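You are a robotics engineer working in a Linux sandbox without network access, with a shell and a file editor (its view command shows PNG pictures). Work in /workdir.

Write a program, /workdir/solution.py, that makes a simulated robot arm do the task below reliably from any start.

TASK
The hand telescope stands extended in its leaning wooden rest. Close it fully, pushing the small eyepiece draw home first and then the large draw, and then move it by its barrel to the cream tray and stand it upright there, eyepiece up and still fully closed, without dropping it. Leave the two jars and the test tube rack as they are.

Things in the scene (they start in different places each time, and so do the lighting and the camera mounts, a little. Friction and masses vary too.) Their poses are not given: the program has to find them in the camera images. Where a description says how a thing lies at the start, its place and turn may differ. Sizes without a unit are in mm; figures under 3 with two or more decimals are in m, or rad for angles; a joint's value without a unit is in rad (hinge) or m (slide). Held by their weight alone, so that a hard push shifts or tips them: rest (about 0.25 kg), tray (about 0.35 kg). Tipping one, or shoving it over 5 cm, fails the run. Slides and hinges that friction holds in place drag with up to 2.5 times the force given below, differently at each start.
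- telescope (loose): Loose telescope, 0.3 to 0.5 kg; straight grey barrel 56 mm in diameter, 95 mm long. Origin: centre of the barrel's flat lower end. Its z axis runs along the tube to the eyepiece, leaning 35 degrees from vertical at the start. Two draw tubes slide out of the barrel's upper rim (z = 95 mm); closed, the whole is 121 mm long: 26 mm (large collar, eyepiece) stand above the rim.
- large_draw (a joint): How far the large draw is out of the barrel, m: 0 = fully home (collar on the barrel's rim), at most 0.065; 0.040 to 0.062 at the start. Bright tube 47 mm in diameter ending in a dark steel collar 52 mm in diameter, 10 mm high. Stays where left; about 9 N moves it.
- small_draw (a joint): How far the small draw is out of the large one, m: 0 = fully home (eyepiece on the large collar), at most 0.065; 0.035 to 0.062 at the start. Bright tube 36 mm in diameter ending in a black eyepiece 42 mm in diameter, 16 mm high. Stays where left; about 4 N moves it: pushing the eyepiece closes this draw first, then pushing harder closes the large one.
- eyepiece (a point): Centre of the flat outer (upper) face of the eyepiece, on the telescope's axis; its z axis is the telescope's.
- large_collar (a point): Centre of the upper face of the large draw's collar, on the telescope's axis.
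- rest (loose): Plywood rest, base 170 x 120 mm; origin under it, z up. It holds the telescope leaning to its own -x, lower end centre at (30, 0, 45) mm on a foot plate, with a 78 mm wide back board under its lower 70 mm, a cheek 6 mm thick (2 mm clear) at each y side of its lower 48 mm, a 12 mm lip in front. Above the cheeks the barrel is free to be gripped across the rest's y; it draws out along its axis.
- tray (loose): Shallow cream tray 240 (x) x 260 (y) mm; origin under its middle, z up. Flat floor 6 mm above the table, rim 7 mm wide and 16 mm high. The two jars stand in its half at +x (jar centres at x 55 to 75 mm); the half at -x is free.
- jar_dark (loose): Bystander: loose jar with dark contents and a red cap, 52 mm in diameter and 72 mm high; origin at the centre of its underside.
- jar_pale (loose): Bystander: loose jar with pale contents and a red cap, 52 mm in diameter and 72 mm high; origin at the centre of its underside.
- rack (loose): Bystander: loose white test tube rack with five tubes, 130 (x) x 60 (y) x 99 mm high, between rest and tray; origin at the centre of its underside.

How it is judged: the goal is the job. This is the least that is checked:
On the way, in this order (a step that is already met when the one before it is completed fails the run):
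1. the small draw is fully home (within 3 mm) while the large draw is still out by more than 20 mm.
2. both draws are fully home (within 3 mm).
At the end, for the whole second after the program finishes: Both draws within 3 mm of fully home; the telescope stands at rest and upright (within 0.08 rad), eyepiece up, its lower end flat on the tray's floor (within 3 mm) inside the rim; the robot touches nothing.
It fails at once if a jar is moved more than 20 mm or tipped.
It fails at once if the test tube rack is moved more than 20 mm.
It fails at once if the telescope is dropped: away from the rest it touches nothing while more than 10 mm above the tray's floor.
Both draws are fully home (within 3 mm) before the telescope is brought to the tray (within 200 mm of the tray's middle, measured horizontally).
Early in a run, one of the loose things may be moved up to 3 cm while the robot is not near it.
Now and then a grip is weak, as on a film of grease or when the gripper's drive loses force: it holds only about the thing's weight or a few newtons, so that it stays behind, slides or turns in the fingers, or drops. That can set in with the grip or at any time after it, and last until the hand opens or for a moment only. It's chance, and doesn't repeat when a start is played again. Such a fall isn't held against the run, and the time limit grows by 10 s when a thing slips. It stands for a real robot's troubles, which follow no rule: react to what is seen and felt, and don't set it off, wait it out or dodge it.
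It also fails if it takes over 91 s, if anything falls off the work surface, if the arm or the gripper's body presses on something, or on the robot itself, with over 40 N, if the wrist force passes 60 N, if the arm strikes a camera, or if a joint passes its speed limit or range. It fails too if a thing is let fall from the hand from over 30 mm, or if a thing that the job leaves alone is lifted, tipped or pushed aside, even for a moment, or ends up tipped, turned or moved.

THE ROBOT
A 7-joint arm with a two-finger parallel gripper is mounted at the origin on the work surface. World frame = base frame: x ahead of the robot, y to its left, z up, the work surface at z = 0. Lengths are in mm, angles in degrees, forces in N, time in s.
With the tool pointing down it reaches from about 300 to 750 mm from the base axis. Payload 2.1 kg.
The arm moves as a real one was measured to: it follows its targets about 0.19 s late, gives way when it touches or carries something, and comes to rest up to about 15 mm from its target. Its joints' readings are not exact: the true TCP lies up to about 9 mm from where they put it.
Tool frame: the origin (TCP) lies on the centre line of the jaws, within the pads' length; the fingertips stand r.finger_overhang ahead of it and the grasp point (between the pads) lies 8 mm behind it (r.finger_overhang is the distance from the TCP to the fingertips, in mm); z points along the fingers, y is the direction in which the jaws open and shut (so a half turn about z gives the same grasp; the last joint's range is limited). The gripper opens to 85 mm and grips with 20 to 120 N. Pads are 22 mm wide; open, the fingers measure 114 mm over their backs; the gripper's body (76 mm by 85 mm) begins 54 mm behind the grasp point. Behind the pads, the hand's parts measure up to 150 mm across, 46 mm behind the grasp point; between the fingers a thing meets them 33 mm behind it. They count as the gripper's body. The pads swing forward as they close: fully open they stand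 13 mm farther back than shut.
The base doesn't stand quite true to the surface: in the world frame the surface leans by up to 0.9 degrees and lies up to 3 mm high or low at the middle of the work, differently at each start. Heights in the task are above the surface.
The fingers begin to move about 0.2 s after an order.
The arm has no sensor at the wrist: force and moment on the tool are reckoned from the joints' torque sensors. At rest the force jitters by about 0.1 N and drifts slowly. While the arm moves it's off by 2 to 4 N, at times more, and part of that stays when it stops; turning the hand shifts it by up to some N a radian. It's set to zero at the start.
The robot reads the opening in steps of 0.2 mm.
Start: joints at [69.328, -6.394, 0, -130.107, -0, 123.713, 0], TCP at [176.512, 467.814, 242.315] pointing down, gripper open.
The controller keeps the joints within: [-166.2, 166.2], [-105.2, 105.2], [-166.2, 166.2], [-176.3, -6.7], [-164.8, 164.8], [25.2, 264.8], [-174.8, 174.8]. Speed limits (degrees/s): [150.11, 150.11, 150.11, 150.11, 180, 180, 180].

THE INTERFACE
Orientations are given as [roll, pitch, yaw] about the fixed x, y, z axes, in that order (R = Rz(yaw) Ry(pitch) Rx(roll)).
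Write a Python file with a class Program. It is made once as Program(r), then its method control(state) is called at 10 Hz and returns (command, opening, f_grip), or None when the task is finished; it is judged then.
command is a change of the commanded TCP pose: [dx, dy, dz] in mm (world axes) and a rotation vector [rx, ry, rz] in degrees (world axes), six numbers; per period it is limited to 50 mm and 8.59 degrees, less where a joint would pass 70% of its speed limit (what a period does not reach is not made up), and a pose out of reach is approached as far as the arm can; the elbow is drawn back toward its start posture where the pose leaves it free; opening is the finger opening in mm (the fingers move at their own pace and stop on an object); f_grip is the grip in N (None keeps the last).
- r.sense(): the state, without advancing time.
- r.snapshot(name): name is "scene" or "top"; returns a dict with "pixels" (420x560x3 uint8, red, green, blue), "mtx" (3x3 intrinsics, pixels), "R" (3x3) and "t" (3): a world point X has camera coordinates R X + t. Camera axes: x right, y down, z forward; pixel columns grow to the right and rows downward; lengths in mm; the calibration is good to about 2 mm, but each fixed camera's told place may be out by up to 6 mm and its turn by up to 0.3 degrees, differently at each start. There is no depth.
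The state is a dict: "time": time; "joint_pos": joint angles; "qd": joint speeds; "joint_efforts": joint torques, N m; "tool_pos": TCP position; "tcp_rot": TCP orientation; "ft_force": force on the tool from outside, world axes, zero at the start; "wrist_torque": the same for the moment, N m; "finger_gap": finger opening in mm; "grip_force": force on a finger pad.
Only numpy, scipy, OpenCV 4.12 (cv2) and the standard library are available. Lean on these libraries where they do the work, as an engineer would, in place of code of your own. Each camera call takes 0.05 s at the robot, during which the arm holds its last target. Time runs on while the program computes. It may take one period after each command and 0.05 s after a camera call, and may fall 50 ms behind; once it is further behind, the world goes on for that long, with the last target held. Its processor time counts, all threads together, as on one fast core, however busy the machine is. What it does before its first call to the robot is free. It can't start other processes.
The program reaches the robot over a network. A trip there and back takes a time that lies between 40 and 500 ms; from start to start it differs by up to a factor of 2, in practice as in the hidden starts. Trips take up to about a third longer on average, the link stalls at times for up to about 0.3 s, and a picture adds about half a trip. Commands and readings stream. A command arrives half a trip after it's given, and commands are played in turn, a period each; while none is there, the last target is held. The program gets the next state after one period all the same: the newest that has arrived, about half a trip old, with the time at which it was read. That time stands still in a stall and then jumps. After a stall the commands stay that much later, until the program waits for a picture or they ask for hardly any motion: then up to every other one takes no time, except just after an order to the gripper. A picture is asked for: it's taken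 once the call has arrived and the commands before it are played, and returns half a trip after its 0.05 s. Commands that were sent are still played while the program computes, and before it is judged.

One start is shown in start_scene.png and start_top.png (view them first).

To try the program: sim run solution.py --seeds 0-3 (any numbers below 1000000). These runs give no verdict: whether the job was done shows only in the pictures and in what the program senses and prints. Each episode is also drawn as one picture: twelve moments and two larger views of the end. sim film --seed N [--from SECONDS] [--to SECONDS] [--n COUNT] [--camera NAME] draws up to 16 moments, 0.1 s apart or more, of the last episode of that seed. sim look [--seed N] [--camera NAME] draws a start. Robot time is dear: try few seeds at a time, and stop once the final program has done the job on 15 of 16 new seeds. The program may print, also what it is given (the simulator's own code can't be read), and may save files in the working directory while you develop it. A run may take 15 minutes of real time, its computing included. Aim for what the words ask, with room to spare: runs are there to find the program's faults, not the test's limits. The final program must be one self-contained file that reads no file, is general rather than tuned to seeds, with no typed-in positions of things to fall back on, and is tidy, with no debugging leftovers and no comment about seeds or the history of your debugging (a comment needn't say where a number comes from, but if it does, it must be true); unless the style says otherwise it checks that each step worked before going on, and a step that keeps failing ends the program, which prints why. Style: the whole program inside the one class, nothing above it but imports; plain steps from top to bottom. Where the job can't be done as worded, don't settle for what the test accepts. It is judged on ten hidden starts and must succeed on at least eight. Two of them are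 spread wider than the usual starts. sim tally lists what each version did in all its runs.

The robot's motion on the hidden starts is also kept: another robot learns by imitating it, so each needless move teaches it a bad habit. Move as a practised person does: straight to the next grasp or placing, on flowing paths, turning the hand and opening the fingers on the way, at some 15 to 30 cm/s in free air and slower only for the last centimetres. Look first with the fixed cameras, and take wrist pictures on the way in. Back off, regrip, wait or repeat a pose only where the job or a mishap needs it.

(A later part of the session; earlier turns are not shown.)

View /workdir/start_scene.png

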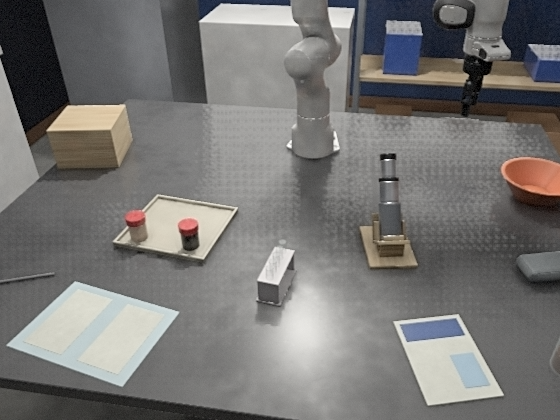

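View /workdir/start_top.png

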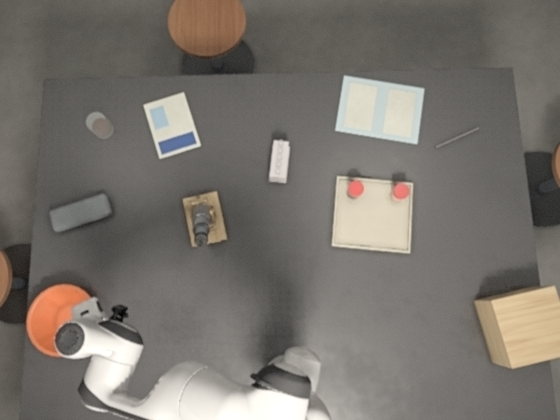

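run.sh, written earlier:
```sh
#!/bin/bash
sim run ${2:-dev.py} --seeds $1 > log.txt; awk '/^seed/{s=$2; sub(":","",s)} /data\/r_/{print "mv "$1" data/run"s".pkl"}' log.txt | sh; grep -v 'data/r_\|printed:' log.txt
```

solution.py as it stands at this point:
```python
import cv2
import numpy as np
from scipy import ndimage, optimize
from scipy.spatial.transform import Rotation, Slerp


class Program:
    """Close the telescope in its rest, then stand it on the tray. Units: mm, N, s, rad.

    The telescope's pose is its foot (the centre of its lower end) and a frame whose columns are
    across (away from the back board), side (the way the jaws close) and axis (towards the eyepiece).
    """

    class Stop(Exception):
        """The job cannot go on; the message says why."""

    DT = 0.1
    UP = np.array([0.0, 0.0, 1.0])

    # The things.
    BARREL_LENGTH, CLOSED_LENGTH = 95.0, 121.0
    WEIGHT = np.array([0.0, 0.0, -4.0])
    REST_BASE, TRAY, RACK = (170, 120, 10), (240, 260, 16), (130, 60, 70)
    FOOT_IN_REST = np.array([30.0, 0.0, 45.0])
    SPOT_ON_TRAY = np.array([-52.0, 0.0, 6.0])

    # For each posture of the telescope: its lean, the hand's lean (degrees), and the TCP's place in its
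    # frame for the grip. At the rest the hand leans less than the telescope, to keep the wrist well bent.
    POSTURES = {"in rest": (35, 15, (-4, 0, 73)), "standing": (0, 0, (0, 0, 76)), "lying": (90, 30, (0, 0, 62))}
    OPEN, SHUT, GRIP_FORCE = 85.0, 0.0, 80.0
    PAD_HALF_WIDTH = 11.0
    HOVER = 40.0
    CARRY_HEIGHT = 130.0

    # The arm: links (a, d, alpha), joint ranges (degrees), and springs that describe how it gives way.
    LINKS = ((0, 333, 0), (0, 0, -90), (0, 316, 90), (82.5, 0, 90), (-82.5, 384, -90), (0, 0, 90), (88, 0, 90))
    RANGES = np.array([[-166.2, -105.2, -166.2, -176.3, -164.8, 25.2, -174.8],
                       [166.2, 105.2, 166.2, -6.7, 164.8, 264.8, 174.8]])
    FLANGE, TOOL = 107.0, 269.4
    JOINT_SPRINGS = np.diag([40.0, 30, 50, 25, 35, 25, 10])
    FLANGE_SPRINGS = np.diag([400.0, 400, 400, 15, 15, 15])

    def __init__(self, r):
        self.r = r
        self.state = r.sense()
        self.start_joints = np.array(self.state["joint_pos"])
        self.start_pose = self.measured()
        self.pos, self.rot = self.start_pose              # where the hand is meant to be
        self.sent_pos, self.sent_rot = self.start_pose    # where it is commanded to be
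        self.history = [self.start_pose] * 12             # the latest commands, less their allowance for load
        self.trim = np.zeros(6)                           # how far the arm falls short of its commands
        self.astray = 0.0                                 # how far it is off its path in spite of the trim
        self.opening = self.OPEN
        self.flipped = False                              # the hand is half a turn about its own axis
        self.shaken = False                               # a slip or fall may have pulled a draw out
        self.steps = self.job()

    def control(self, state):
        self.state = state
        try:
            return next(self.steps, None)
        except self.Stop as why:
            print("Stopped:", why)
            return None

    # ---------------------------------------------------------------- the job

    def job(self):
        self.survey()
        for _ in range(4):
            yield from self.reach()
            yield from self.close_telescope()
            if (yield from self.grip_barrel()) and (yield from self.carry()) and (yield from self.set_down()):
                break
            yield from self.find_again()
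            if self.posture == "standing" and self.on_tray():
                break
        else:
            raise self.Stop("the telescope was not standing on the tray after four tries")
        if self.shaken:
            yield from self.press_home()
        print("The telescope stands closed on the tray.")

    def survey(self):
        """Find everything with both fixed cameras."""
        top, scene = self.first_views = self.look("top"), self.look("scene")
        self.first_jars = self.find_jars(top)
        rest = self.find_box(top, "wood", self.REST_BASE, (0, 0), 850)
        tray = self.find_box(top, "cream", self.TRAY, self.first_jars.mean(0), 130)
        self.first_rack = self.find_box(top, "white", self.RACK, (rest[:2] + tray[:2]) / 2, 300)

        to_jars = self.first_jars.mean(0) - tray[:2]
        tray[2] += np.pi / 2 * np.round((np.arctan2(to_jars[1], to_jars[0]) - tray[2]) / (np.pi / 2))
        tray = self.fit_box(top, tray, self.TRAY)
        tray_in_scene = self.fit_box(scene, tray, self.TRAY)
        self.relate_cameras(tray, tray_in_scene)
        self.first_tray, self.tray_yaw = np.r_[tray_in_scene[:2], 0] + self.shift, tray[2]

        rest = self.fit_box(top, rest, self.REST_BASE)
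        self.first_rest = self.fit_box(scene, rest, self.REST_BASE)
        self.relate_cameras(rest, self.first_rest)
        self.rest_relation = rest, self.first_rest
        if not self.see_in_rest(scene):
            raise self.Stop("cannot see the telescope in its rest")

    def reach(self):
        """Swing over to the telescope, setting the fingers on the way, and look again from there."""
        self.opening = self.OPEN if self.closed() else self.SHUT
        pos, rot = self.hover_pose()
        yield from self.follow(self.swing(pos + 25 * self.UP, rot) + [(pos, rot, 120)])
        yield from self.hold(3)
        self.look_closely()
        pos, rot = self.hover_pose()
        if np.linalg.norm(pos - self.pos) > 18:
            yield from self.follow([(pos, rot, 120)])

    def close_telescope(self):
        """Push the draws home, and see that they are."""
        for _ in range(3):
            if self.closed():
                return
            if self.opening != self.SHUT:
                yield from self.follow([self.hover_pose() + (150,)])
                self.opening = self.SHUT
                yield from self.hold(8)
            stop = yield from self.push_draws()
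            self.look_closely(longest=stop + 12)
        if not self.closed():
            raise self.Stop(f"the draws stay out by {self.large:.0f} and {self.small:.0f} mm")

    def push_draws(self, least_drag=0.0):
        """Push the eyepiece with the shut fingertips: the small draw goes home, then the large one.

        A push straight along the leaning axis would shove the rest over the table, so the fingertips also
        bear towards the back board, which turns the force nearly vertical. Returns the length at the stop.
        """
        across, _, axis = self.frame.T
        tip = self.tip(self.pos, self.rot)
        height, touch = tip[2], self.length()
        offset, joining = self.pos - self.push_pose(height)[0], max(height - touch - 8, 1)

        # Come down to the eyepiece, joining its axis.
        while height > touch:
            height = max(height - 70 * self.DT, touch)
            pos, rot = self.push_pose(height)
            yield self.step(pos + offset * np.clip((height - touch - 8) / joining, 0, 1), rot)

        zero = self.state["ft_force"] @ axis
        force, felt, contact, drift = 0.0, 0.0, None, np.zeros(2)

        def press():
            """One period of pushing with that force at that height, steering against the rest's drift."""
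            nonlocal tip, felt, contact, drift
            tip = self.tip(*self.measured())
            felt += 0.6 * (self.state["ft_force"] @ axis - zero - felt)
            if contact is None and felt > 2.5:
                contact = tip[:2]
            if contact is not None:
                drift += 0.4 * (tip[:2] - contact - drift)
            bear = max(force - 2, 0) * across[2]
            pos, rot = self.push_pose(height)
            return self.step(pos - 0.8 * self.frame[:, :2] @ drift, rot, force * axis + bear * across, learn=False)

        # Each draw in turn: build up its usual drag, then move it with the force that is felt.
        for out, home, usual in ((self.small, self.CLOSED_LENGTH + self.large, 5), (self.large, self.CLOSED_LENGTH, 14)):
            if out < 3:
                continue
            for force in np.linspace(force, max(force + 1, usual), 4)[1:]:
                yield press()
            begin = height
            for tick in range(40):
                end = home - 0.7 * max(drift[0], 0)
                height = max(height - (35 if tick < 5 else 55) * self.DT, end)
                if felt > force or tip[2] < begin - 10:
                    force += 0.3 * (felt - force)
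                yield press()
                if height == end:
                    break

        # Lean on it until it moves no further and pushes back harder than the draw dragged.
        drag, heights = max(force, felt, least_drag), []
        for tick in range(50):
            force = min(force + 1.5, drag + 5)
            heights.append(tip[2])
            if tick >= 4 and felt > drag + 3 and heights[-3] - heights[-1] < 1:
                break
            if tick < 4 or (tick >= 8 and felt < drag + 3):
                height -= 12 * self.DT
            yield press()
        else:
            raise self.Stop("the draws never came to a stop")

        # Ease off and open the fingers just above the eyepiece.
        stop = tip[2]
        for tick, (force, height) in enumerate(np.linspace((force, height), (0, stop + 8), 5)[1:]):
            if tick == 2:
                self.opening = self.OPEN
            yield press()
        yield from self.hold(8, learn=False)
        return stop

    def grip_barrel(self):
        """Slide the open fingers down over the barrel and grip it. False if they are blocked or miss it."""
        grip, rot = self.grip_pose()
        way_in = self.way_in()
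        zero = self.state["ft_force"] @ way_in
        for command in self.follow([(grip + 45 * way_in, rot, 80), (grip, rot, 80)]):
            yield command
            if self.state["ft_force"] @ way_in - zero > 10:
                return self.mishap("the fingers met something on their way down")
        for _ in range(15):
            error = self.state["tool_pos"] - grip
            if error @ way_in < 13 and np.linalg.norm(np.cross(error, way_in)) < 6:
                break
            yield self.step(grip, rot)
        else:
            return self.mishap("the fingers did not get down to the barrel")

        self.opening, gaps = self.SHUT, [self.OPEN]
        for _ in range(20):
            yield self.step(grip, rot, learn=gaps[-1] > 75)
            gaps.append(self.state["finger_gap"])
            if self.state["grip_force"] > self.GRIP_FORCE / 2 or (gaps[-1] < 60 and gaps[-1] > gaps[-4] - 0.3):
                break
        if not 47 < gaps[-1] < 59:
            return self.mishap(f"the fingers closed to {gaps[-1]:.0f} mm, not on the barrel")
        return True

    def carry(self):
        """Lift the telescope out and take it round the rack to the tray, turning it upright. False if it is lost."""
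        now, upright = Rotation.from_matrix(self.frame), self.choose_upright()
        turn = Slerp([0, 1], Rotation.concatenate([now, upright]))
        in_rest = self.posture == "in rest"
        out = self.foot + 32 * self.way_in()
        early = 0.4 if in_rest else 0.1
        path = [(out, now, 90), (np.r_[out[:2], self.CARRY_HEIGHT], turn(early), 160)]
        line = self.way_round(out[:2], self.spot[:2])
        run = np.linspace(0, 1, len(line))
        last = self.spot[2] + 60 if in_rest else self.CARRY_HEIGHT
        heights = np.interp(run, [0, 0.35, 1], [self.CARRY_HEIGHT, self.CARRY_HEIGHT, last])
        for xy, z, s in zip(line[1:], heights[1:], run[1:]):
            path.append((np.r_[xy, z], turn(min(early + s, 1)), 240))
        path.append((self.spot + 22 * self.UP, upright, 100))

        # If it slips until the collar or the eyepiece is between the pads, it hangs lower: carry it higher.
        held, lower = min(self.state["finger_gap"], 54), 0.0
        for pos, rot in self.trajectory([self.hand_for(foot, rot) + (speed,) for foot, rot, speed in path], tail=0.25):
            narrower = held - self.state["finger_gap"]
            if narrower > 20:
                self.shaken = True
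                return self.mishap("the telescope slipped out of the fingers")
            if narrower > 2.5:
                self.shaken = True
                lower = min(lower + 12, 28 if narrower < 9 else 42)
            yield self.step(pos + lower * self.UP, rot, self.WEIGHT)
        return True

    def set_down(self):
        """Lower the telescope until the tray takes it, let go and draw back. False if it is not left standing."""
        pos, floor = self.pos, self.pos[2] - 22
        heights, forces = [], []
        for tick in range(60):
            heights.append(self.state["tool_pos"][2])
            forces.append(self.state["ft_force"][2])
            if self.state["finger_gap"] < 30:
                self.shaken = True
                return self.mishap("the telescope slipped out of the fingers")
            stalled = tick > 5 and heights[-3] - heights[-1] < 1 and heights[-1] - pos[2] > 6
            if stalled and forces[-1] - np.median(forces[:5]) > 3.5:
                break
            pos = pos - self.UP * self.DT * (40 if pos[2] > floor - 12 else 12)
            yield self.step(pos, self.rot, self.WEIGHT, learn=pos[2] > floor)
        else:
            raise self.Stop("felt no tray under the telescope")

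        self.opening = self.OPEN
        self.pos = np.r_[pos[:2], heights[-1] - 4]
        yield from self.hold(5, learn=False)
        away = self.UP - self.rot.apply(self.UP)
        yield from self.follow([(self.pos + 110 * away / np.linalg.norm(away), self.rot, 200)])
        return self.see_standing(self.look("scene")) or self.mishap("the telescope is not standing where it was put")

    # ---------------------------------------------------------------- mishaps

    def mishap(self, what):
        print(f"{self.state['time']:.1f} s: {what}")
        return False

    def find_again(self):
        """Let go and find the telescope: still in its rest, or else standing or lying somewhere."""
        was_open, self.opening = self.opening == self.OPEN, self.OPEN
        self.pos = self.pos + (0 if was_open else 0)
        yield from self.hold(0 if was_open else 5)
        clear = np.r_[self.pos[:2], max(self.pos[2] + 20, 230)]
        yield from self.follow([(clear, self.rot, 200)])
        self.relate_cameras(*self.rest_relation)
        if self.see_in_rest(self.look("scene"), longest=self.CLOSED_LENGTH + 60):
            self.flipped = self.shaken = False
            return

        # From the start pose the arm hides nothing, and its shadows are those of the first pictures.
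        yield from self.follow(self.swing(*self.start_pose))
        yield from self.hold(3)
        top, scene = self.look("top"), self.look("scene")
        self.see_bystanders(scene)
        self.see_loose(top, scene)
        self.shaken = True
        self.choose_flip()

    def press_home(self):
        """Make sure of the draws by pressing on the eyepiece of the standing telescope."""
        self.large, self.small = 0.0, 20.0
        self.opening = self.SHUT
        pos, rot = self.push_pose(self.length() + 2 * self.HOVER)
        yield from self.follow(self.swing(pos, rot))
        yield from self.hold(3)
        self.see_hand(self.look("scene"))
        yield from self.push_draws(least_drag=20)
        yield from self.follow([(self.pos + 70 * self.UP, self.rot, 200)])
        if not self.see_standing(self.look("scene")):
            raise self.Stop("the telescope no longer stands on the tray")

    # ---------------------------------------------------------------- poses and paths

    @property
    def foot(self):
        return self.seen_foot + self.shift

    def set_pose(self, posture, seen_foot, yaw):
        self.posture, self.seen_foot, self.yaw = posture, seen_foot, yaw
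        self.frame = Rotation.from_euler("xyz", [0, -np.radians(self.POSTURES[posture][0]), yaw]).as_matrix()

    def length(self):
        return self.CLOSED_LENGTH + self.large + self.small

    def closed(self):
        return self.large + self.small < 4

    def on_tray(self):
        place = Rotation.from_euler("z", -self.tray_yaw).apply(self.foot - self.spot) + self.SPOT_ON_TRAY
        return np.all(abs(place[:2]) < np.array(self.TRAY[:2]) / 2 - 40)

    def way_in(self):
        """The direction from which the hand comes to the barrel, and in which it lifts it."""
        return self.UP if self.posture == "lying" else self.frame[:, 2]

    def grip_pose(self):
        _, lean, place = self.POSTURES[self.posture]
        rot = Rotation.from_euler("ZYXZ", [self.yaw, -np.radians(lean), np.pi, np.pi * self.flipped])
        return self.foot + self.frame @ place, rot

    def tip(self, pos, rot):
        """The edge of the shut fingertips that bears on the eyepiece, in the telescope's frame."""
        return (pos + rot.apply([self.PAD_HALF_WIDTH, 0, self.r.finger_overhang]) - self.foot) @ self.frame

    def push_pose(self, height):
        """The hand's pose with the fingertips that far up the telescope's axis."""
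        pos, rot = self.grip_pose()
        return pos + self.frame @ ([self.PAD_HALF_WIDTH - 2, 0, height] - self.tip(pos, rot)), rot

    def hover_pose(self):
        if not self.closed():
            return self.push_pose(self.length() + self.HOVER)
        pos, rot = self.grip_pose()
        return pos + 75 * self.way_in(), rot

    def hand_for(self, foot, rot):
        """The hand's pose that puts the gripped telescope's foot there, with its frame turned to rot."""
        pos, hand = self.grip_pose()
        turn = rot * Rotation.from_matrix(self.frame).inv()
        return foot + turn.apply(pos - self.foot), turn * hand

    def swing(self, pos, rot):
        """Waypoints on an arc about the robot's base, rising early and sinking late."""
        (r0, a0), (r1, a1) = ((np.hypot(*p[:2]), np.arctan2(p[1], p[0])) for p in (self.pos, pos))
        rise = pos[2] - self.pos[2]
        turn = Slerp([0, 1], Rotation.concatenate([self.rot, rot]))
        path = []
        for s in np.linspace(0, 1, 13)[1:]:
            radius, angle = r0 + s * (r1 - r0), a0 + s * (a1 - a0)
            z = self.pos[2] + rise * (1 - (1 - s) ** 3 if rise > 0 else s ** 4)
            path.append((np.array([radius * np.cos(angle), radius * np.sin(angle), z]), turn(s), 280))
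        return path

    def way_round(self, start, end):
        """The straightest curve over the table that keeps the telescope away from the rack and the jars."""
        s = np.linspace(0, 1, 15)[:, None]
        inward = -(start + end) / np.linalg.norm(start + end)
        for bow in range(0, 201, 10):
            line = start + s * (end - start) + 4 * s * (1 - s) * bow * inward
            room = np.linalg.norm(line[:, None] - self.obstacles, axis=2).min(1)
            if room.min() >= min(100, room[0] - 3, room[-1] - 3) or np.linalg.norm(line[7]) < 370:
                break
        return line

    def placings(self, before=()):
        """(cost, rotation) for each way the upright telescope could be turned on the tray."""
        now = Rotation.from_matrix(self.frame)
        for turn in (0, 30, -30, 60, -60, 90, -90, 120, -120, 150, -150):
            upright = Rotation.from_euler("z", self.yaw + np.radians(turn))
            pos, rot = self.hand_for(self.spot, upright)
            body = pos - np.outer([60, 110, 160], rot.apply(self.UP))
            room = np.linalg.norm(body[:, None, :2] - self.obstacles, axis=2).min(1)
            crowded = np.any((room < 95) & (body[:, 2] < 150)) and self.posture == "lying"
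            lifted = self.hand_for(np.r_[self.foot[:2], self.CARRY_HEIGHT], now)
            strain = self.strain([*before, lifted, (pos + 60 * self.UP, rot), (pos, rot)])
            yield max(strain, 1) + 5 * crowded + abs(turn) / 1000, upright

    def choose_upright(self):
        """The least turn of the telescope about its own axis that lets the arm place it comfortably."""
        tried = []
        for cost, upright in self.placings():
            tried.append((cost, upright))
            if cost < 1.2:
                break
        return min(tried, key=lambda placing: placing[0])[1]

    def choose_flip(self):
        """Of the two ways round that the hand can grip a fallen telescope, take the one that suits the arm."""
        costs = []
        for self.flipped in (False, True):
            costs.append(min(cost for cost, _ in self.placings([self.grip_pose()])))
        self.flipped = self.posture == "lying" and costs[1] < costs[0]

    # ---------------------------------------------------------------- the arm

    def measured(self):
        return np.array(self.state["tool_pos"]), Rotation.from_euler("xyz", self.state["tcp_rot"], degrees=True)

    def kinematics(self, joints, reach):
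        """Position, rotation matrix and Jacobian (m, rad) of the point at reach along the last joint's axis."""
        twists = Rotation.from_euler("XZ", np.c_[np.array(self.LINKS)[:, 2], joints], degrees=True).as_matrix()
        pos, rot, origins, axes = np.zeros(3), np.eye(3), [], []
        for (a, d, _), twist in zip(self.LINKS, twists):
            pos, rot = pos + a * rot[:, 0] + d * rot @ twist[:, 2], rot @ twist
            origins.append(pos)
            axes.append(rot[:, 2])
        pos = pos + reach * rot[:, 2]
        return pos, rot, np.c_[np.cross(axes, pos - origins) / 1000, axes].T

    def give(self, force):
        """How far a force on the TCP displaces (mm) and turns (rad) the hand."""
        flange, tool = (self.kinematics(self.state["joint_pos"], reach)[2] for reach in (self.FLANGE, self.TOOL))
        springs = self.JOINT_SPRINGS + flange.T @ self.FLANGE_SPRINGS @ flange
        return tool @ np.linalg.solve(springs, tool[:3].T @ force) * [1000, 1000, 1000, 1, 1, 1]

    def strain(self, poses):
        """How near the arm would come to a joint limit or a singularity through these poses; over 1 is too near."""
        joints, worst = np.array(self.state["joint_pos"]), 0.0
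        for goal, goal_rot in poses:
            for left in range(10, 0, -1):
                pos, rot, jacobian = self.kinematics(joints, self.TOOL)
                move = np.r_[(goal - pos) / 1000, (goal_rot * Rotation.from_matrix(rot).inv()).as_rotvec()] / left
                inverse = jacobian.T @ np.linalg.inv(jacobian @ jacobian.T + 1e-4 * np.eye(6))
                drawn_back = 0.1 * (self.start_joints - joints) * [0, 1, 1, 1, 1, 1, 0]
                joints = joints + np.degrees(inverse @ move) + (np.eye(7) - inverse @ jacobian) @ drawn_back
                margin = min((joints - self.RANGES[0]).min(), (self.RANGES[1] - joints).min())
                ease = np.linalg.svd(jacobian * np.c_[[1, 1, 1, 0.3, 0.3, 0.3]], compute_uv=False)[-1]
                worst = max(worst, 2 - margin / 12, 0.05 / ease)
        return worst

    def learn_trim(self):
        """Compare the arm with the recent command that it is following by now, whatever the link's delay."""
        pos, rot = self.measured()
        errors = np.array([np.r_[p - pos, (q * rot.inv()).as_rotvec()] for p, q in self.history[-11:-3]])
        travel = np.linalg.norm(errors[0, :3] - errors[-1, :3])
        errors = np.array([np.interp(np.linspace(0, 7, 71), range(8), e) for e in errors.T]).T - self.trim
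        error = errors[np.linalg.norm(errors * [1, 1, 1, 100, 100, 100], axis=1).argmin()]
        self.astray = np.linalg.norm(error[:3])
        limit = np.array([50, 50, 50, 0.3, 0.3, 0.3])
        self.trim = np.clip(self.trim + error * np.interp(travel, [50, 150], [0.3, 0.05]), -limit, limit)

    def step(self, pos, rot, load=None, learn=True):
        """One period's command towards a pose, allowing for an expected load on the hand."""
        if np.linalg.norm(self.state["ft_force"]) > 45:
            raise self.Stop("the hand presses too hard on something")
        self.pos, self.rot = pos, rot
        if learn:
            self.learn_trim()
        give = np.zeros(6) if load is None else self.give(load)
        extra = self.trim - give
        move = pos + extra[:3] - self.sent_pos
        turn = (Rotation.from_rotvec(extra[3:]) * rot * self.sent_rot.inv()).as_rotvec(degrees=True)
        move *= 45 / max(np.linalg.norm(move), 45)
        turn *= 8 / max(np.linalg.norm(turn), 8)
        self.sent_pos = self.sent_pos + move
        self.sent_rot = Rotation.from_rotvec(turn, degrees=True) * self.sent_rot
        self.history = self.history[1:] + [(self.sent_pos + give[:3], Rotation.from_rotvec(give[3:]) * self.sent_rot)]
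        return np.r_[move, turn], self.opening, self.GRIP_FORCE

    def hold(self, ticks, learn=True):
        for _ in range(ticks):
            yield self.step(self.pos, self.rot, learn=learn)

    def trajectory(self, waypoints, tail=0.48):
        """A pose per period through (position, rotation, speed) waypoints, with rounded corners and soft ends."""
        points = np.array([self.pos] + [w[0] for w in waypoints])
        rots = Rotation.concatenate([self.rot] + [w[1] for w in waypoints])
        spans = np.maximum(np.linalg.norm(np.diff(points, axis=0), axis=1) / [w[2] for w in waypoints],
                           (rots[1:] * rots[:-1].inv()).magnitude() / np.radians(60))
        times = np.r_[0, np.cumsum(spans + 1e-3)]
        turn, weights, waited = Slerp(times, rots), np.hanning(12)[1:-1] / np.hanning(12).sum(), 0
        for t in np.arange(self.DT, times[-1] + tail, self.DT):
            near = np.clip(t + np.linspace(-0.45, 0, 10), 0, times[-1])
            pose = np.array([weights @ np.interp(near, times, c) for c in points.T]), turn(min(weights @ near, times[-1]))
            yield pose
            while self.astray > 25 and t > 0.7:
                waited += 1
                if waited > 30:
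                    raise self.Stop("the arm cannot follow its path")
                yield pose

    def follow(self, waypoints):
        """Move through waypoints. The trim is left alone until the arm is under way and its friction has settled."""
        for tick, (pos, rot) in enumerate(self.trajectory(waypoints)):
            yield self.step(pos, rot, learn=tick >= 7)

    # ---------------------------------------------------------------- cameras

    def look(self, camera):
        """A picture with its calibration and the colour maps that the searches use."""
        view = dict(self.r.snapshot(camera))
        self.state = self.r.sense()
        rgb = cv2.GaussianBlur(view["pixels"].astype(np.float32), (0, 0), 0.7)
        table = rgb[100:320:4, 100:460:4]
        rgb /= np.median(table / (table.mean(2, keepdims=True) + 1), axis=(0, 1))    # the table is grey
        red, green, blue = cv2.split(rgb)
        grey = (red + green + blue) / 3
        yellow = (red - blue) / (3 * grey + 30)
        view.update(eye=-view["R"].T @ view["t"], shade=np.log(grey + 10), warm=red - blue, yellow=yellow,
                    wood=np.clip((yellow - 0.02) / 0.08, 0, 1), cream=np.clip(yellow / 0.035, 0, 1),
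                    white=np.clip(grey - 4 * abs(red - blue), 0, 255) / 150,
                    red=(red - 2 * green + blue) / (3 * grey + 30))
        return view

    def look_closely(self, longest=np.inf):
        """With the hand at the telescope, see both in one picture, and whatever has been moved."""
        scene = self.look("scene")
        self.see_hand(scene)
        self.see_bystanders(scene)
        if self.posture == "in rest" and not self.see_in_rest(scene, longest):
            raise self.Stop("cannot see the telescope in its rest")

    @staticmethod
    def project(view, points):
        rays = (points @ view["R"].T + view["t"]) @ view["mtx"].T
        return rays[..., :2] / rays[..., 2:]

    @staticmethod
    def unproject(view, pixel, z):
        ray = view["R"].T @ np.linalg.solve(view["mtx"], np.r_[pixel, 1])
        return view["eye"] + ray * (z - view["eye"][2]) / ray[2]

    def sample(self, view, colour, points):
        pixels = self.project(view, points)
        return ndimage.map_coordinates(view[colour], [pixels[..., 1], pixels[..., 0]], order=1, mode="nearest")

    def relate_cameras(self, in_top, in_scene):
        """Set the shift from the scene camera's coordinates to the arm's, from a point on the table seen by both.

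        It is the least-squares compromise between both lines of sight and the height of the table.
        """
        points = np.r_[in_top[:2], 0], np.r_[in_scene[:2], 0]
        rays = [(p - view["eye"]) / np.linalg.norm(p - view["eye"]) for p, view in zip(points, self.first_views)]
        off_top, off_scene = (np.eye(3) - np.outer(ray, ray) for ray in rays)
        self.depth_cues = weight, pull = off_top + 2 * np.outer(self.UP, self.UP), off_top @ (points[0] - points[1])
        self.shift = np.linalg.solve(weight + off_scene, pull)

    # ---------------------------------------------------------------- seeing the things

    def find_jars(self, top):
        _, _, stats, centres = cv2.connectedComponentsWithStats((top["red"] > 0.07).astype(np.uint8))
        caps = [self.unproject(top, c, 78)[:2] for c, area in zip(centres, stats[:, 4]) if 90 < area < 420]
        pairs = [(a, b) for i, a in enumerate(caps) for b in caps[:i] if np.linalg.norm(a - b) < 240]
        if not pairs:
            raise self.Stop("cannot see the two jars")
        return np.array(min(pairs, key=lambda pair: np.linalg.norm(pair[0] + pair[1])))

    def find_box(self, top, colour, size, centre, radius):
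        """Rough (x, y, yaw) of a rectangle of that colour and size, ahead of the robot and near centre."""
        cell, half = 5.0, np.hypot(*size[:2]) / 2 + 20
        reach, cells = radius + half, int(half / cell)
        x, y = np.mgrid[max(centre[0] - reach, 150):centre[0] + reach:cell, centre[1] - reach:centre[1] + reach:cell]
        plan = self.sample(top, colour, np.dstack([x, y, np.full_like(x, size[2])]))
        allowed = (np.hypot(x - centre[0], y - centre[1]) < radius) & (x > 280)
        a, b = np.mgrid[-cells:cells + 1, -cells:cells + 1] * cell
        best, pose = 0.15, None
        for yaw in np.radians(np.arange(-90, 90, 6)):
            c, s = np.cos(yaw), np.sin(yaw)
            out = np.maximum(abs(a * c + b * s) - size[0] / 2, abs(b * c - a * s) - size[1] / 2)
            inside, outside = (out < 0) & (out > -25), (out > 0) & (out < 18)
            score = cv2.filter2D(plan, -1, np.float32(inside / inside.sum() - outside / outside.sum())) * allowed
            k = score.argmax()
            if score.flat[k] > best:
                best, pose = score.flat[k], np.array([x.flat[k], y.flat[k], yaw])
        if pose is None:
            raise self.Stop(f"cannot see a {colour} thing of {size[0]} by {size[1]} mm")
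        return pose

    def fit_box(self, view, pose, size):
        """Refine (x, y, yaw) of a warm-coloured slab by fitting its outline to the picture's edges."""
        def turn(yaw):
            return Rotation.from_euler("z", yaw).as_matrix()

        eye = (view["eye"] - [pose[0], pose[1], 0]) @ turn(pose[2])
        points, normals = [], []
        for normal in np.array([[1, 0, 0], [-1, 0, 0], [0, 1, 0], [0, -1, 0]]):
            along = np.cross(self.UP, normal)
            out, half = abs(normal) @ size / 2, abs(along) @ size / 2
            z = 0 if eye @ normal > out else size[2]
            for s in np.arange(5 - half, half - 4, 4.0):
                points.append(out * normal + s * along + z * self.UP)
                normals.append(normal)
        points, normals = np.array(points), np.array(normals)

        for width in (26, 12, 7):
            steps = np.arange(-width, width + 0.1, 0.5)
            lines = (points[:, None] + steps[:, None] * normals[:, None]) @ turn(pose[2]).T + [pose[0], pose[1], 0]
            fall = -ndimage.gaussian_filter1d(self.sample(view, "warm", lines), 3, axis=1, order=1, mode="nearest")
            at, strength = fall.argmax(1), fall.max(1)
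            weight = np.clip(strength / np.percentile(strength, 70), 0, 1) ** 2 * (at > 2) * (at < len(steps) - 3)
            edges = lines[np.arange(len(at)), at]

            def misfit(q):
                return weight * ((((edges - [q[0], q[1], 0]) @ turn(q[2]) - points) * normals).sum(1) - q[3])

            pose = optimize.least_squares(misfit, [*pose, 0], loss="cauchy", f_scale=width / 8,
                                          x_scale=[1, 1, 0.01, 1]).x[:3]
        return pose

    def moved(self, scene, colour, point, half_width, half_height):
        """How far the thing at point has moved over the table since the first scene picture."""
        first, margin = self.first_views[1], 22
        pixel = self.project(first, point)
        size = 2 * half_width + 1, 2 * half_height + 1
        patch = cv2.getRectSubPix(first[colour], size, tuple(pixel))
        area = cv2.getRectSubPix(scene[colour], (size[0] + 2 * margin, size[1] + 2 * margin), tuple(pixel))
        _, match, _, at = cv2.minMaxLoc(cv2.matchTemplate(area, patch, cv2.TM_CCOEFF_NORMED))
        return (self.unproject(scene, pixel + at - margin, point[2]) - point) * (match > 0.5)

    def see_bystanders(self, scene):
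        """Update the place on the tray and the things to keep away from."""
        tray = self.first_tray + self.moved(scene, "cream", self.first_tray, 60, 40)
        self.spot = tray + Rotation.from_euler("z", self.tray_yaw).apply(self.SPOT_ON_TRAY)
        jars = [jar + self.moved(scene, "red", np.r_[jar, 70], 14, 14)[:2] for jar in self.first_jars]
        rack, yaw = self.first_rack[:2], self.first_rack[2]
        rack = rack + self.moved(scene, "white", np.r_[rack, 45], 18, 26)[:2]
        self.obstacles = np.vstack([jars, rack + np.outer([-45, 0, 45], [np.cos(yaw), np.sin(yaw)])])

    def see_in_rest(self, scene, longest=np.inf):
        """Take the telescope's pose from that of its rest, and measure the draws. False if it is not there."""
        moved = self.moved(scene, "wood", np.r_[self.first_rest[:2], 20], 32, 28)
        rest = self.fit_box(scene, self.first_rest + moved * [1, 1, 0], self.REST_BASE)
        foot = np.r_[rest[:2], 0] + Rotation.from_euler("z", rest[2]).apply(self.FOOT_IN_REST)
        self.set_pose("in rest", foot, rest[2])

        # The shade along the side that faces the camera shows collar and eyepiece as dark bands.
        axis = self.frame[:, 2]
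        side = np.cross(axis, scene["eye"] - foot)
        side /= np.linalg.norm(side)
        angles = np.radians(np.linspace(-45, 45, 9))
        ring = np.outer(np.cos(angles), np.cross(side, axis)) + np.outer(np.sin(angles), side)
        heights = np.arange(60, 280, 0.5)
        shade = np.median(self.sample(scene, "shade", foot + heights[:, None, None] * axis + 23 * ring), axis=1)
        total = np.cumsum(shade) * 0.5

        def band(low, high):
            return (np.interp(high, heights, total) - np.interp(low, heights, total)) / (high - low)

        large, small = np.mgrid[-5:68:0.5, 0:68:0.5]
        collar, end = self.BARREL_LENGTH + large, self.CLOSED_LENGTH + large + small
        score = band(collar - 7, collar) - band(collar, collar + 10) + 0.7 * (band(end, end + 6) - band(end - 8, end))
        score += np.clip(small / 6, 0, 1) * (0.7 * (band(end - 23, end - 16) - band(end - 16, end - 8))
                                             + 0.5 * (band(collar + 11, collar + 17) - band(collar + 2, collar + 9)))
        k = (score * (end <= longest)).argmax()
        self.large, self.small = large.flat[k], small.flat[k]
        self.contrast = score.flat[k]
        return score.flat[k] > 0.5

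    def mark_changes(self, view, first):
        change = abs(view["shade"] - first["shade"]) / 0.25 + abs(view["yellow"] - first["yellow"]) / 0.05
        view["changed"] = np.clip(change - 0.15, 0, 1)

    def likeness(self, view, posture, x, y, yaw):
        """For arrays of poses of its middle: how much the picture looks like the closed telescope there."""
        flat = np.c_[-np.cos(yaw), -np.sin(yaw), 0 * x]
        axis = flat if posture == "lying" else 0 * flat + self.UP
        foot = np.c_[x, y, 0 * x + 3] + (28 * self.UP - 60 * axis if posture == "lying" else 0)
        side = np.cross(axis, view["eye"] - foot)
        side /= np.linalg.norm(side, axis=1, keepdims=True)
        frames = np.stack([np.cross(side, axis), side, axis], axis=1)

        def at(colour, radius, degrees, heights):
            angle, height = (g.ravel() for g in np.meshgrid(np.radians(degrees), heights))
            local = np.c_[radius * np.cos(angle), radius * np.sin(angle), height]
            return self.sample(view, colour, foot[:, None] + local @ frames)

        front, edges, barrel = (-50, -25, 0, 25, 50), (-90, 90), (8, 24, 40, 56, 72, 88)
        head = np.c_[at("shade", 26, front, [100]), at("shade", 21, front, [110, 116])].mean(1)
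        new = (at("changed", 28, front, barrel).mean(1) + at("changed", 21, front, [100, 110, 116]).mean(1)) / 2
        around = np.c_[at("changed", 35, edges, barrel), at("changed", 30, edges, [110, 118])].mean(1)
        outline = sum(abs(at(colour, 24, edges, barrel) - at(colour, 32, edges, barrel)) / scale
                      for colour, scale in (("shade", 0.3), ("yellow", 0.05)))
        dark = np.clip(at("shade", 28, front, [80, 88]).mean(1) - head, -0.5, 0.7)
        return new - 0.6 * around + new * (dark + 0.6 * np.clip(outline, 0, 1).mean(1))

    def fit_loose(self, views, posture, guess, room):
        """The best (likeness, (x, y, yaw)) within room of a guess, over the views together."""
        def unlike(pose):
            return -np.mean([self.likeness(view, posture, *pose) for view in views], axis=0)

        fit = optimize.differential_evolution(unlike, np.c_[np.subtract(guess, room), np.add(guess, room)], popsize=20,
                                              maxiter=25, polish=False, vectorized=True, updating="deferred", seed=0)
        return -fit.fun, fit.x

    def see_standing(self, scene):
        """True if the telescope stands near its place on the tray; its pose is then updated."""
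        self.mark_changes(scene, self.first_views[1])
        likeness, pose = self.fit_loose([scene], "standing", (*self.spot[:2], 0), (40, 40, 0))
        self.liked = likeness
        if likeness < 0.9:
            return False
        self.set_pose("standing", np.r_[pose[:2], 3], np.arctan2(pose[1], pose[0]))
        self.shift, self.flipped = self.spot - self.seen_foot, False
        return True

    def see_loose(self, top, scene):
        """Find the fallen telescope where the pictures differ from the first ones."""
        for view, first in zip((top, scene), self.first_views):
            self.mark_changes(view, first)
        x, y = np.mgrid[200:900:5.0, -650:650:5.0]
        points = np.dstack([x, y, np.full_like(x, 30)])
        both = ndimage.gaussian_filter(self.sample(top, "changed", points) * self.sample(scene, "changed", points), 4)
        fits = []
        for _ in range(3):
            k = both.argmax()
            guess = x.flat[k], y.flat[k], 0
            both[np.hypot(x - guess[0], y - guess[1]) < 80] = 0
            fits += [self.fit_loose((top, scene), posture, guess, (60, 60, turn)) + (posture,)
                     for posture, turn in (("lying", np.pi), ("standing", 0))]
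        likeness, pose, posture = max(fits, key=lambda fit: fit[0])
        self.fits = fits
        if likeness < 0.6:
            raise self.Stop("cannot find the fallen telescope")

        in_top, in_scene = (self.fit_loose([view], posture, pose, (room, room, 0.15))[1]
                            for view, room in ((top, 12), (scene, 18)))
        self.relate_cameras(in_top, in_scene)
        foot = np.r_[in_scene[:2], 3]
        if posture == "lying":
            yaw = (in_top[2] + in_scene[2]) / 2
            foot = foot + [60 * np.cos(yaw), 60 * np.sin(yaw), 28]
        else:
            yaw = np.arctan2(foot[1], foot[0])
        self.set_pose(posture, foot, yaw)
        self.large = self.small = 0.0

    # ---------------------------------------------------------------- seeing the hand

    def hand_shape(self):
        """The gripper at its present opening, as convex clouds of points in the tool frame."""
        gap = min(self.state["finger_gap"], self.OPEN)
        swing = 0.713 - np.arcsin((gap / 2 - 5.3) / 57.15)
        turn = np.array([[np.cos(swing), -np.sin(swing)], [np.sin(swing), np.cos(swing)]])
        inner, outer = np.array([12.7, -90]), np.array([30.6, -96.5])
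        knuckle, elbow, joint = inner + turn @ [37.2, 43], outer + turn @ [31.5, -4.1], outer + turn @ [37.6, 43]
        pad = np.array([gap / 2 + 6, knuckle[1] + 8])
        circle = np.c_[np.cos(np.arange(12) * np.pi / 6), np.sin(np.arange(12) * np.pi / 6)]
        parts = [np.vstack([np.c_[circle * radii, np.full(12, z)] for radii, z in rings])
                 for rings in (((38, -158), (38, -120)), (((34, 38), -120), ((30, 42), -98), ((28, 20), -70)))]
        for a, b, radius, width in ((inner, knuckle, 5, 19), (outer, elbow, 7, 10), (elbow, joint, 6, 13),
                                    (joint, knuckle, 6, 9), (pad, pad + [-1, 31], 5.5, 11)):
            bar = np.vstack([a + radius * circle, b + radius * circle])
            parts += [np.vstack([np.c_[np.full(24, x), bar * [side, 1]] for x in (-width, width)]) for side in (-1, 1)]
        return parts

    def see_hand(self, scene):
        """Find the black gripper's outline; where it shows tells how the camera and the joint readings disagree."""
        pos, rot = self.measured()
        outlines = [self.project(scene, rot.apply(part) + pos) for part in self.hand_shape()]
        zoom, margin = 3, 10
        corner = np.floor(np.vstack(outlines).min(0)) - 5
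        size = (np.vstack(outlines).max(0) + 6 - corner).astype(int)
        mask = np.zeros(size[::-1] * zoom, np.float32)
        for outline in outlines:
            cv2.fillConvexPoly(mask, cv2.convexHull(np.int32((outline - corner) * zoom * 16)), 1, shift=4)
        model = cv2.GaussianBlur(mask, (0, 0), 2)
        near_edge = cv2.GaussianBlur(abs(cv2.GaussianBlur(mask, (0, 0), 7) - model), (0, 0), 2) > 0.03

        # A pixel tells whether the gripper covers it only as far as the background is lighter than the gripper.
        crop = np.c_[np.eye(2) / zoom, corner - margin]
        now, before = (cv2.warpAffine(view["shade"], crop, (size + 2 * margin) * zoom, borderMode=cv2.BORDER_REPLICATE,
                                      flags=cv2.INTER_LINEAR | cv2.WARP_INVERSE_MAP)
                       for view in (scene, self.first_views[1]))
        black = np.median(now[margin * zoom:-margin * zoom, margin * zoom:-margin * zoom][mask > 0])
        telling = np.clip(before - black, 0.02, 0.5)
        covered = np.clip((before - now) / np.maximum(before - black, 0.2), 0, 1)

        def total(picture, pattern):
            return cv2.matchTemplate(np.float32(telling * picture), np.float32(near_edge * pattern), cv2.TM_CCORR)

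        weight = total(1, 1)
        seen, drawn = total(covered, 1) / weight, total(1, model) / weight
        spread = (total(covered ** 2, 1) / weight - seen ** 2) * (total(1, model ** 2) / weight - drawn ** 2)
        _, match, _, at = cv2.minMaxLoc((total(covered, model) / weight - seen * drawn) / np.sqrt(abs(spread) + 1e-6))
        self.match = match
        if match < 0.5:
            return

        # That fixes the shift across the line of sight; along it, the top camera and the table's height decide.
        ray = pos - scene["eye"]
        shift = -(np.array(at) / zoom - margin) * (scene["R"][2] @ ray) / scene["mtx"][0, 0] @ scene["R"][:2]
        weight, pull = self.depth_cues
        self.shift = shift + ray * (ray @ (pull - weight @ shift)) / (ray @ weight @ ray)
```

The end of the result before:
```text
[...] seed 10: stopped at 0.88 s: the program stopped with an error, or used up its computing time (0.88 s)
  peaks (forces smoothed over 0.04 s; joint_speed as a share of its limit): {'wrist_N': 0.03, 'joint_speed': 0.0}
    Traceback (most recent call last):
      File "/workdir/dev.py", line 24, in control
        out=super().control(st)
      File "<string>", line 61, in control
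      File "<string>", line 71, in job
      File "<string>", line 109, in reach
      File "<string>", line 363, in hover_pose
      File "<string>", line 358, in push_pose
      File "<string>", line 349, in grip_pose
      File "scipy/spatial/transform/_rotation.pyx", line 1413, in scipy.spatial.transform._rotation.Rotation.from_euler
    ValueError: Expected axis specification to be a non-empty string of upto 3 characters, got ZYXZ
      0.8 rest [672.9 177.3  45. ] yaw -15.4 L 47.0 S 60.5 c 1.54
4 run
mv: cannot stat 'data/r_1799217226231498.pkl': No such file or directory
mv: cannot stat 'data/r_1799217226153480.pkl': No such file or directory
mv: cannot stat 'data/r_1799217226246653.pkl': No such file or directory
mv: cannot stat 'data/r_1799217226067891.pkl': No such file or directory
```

```bash
cd /workdir; python3 - <<'E'
s=open('solution.py').read()
s=s.replace('''Rotation.from_euler("ZYXZ", [self.yaw, -np.radians(lean), np.pi, np.pi * self.flipped])''','''Rotation.from_euler("ZYZ", [self.yaw, np.pi - np.radians(lean), 0 if self.flipped else np.pi])''')
s=s.replace("        self.pos = self.pos + (0 if was_open else 0)\n","")
open('solution.py','w').write(s)
from scipy.spatial.transform import Rotation as R
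import numpy as np
print((R.from_euler("ZYZ",[.4,np.pi-.3,np.pi])*R.from_euler('xyz',[np.pi,-.3,.4]).inv()).magnitude())
E
./run.sh 7-10
```

```text
1.5250774847204974e-16
seed 7: ran (21.78 s, 0.21 s of it while the program computed)
  peaks (forces smoothed over 0.04 s; joint_speed as a share of its limit): {'wrist_N': 17.33, 'joint_speed': 0.39}
      0.6 rest [ 588.4 -300.8   45. ] yaw -43.3 L 55.5 S 36.0 c 1.37
      5.1 hand 0.53 [ 6.6 -0.7  1.4] -> [ 8.9 -5.8  1.3]
      5.1 rest [ 588.8 -300.2   45. ] yaw -43.3 L 55.5 S 36.5 c 1.32
      11.0 hand 0.51 [ 8.9 -5.8  1.3] -> [ 2.7 -7.   6. ]
      11.0 rest [ 590.7 -302.8   45. ] yaw -43.8 L 1.5 S 0.0 c 0.83
      turn 0 flip False
      standing 1.75 [-27.4  11.9  -3.4]
    The telescope stands closed on the tray.
     reach@0.0 push_draws@4.7 grip_barrel@10.6 carry@13.5 set_down@17.4 @19.9
    carry grip min 86 gap 53.2..53.2 astray 12
seed 8: ran (20.47 s, 0.27 s of it while the program computed)
  peaks (forces smoothed over 0.04 s; joint_speed as a share of its limit): {'wrist_N': 18.13, 'joint_speed': 0.4}
      0.6 rest [586.9 295.7  45. ] yaw 17.3 L 46.5 S 42.0 c 1.44
      3.6 hand 0.85 [-3.6 -0.1 -0.7] -> [-6.2 -3.4  1.4]
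      3.6 rest [586.8 295.3  45. ] yaw 17.3 L 46.5 S 42.5 c 1.54
      9.6 hand 0.76 [-6.2 -3.4  1.4] -> [-9.4 -4.4  3.6]
      9.6 rest [598.  299.7  45. ] yaw 16.8 L -1.0 S 0.0 c 1.10
      turn 0 flip False
      standing 1.95 [ 2.2 19.1 -0.9]
    The telescope stands closed on the tray.
     reach@0.0 push_draws@3.1 grip_barrel@9.3 carry@12.0 set_down@15.9 @18.6
    carry grip min 85 gap 53.6..53.6 astray 11
seed 9: ran (22.09 s, 0.24 s of it while the program computed)
  peaks (forces smoothed over 0.04 s; joint_speed as a share of its limit): {'wrist_N': 21.42, 'joint_speed': 0.38}
      0.7 rest [ 643.1 -106.5   45. ] yaw 7.0 L 60.5 S 61.0 c 1.31
      5.0 hand 0.76 [8.1 0.1 1.7] -> [ 8.  -5.2  4.1]
      5.0 rest [ 643.  -106.7   45. ] yaw 7.1 L 59.5 S 61.5 c 1.43
      11.5 hand 0.80 [ 8.  -5.2  4.1] -> [ 5.5 -7.4  5.5]
      11.5 rest [ 643.2 -106.9   45. ] yaw 7.3 L -1.0 S 0.0 c 1.06
      turn 0 flip False
      standing 1.86 [-25.9  -0.1  -4.5]
    The telescope stands closed on the tray.
     reach@0.0 push_draws@4.5 grip_barrel@11.0 carry@13.9 set_down@17.1 @20.1
    carry grip min 85 gap 53.6..53.6 astray 11
seed 10: ran (21.67 s, 0.21 s of it while the program computed)
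  peaks (forces smoothed over 0.04 s; joint_speed as a share of its limit): {'wrist_N': 22.09, 'joint_speed': 0.35}
      0.8 rest [672.9 177.3  45. ] yaw -15.4 L 47.0 S 60.5 c 1.54
      4.0 hand 0.82 [ 2.6 -2.1  0.5] -> [ 1.  -7.9  2.3]
      4.0 rest [672.9 177.3  45. ] yaw -15.4 L 47.0 S 60.5 c 1.55
      10.8 hand 0.84 [ 1.  -7.9  2.3] -> [-0.  -8.8  2.7]
      10.8 rest [676.5 176.6  45. ] yaw -15.8 L -1.5 S 0.0 c 1.06
      turn 0 flip False
      standing 1.60 [-7.4 23.6 -2.8]
    The telescope stands closed on the tray.
     reach@0.0 push_draws@3.5 grip_barrel@10.3 carry@13.2 set_down@17.0 @19.8
    carry grip min 83 gap 53.6..53.8 astray 11
seed 7 drawn, picture: /workdir/pics/film_48_7.png
seed 8 drawn, picture: /workdir/pics/film_48_8.png
seed 9 drawn, picture: /workdir/pics/film_48_9.png
seed 10 drawn, picture: /workdir/pics/film_48_10.png
4 run
```

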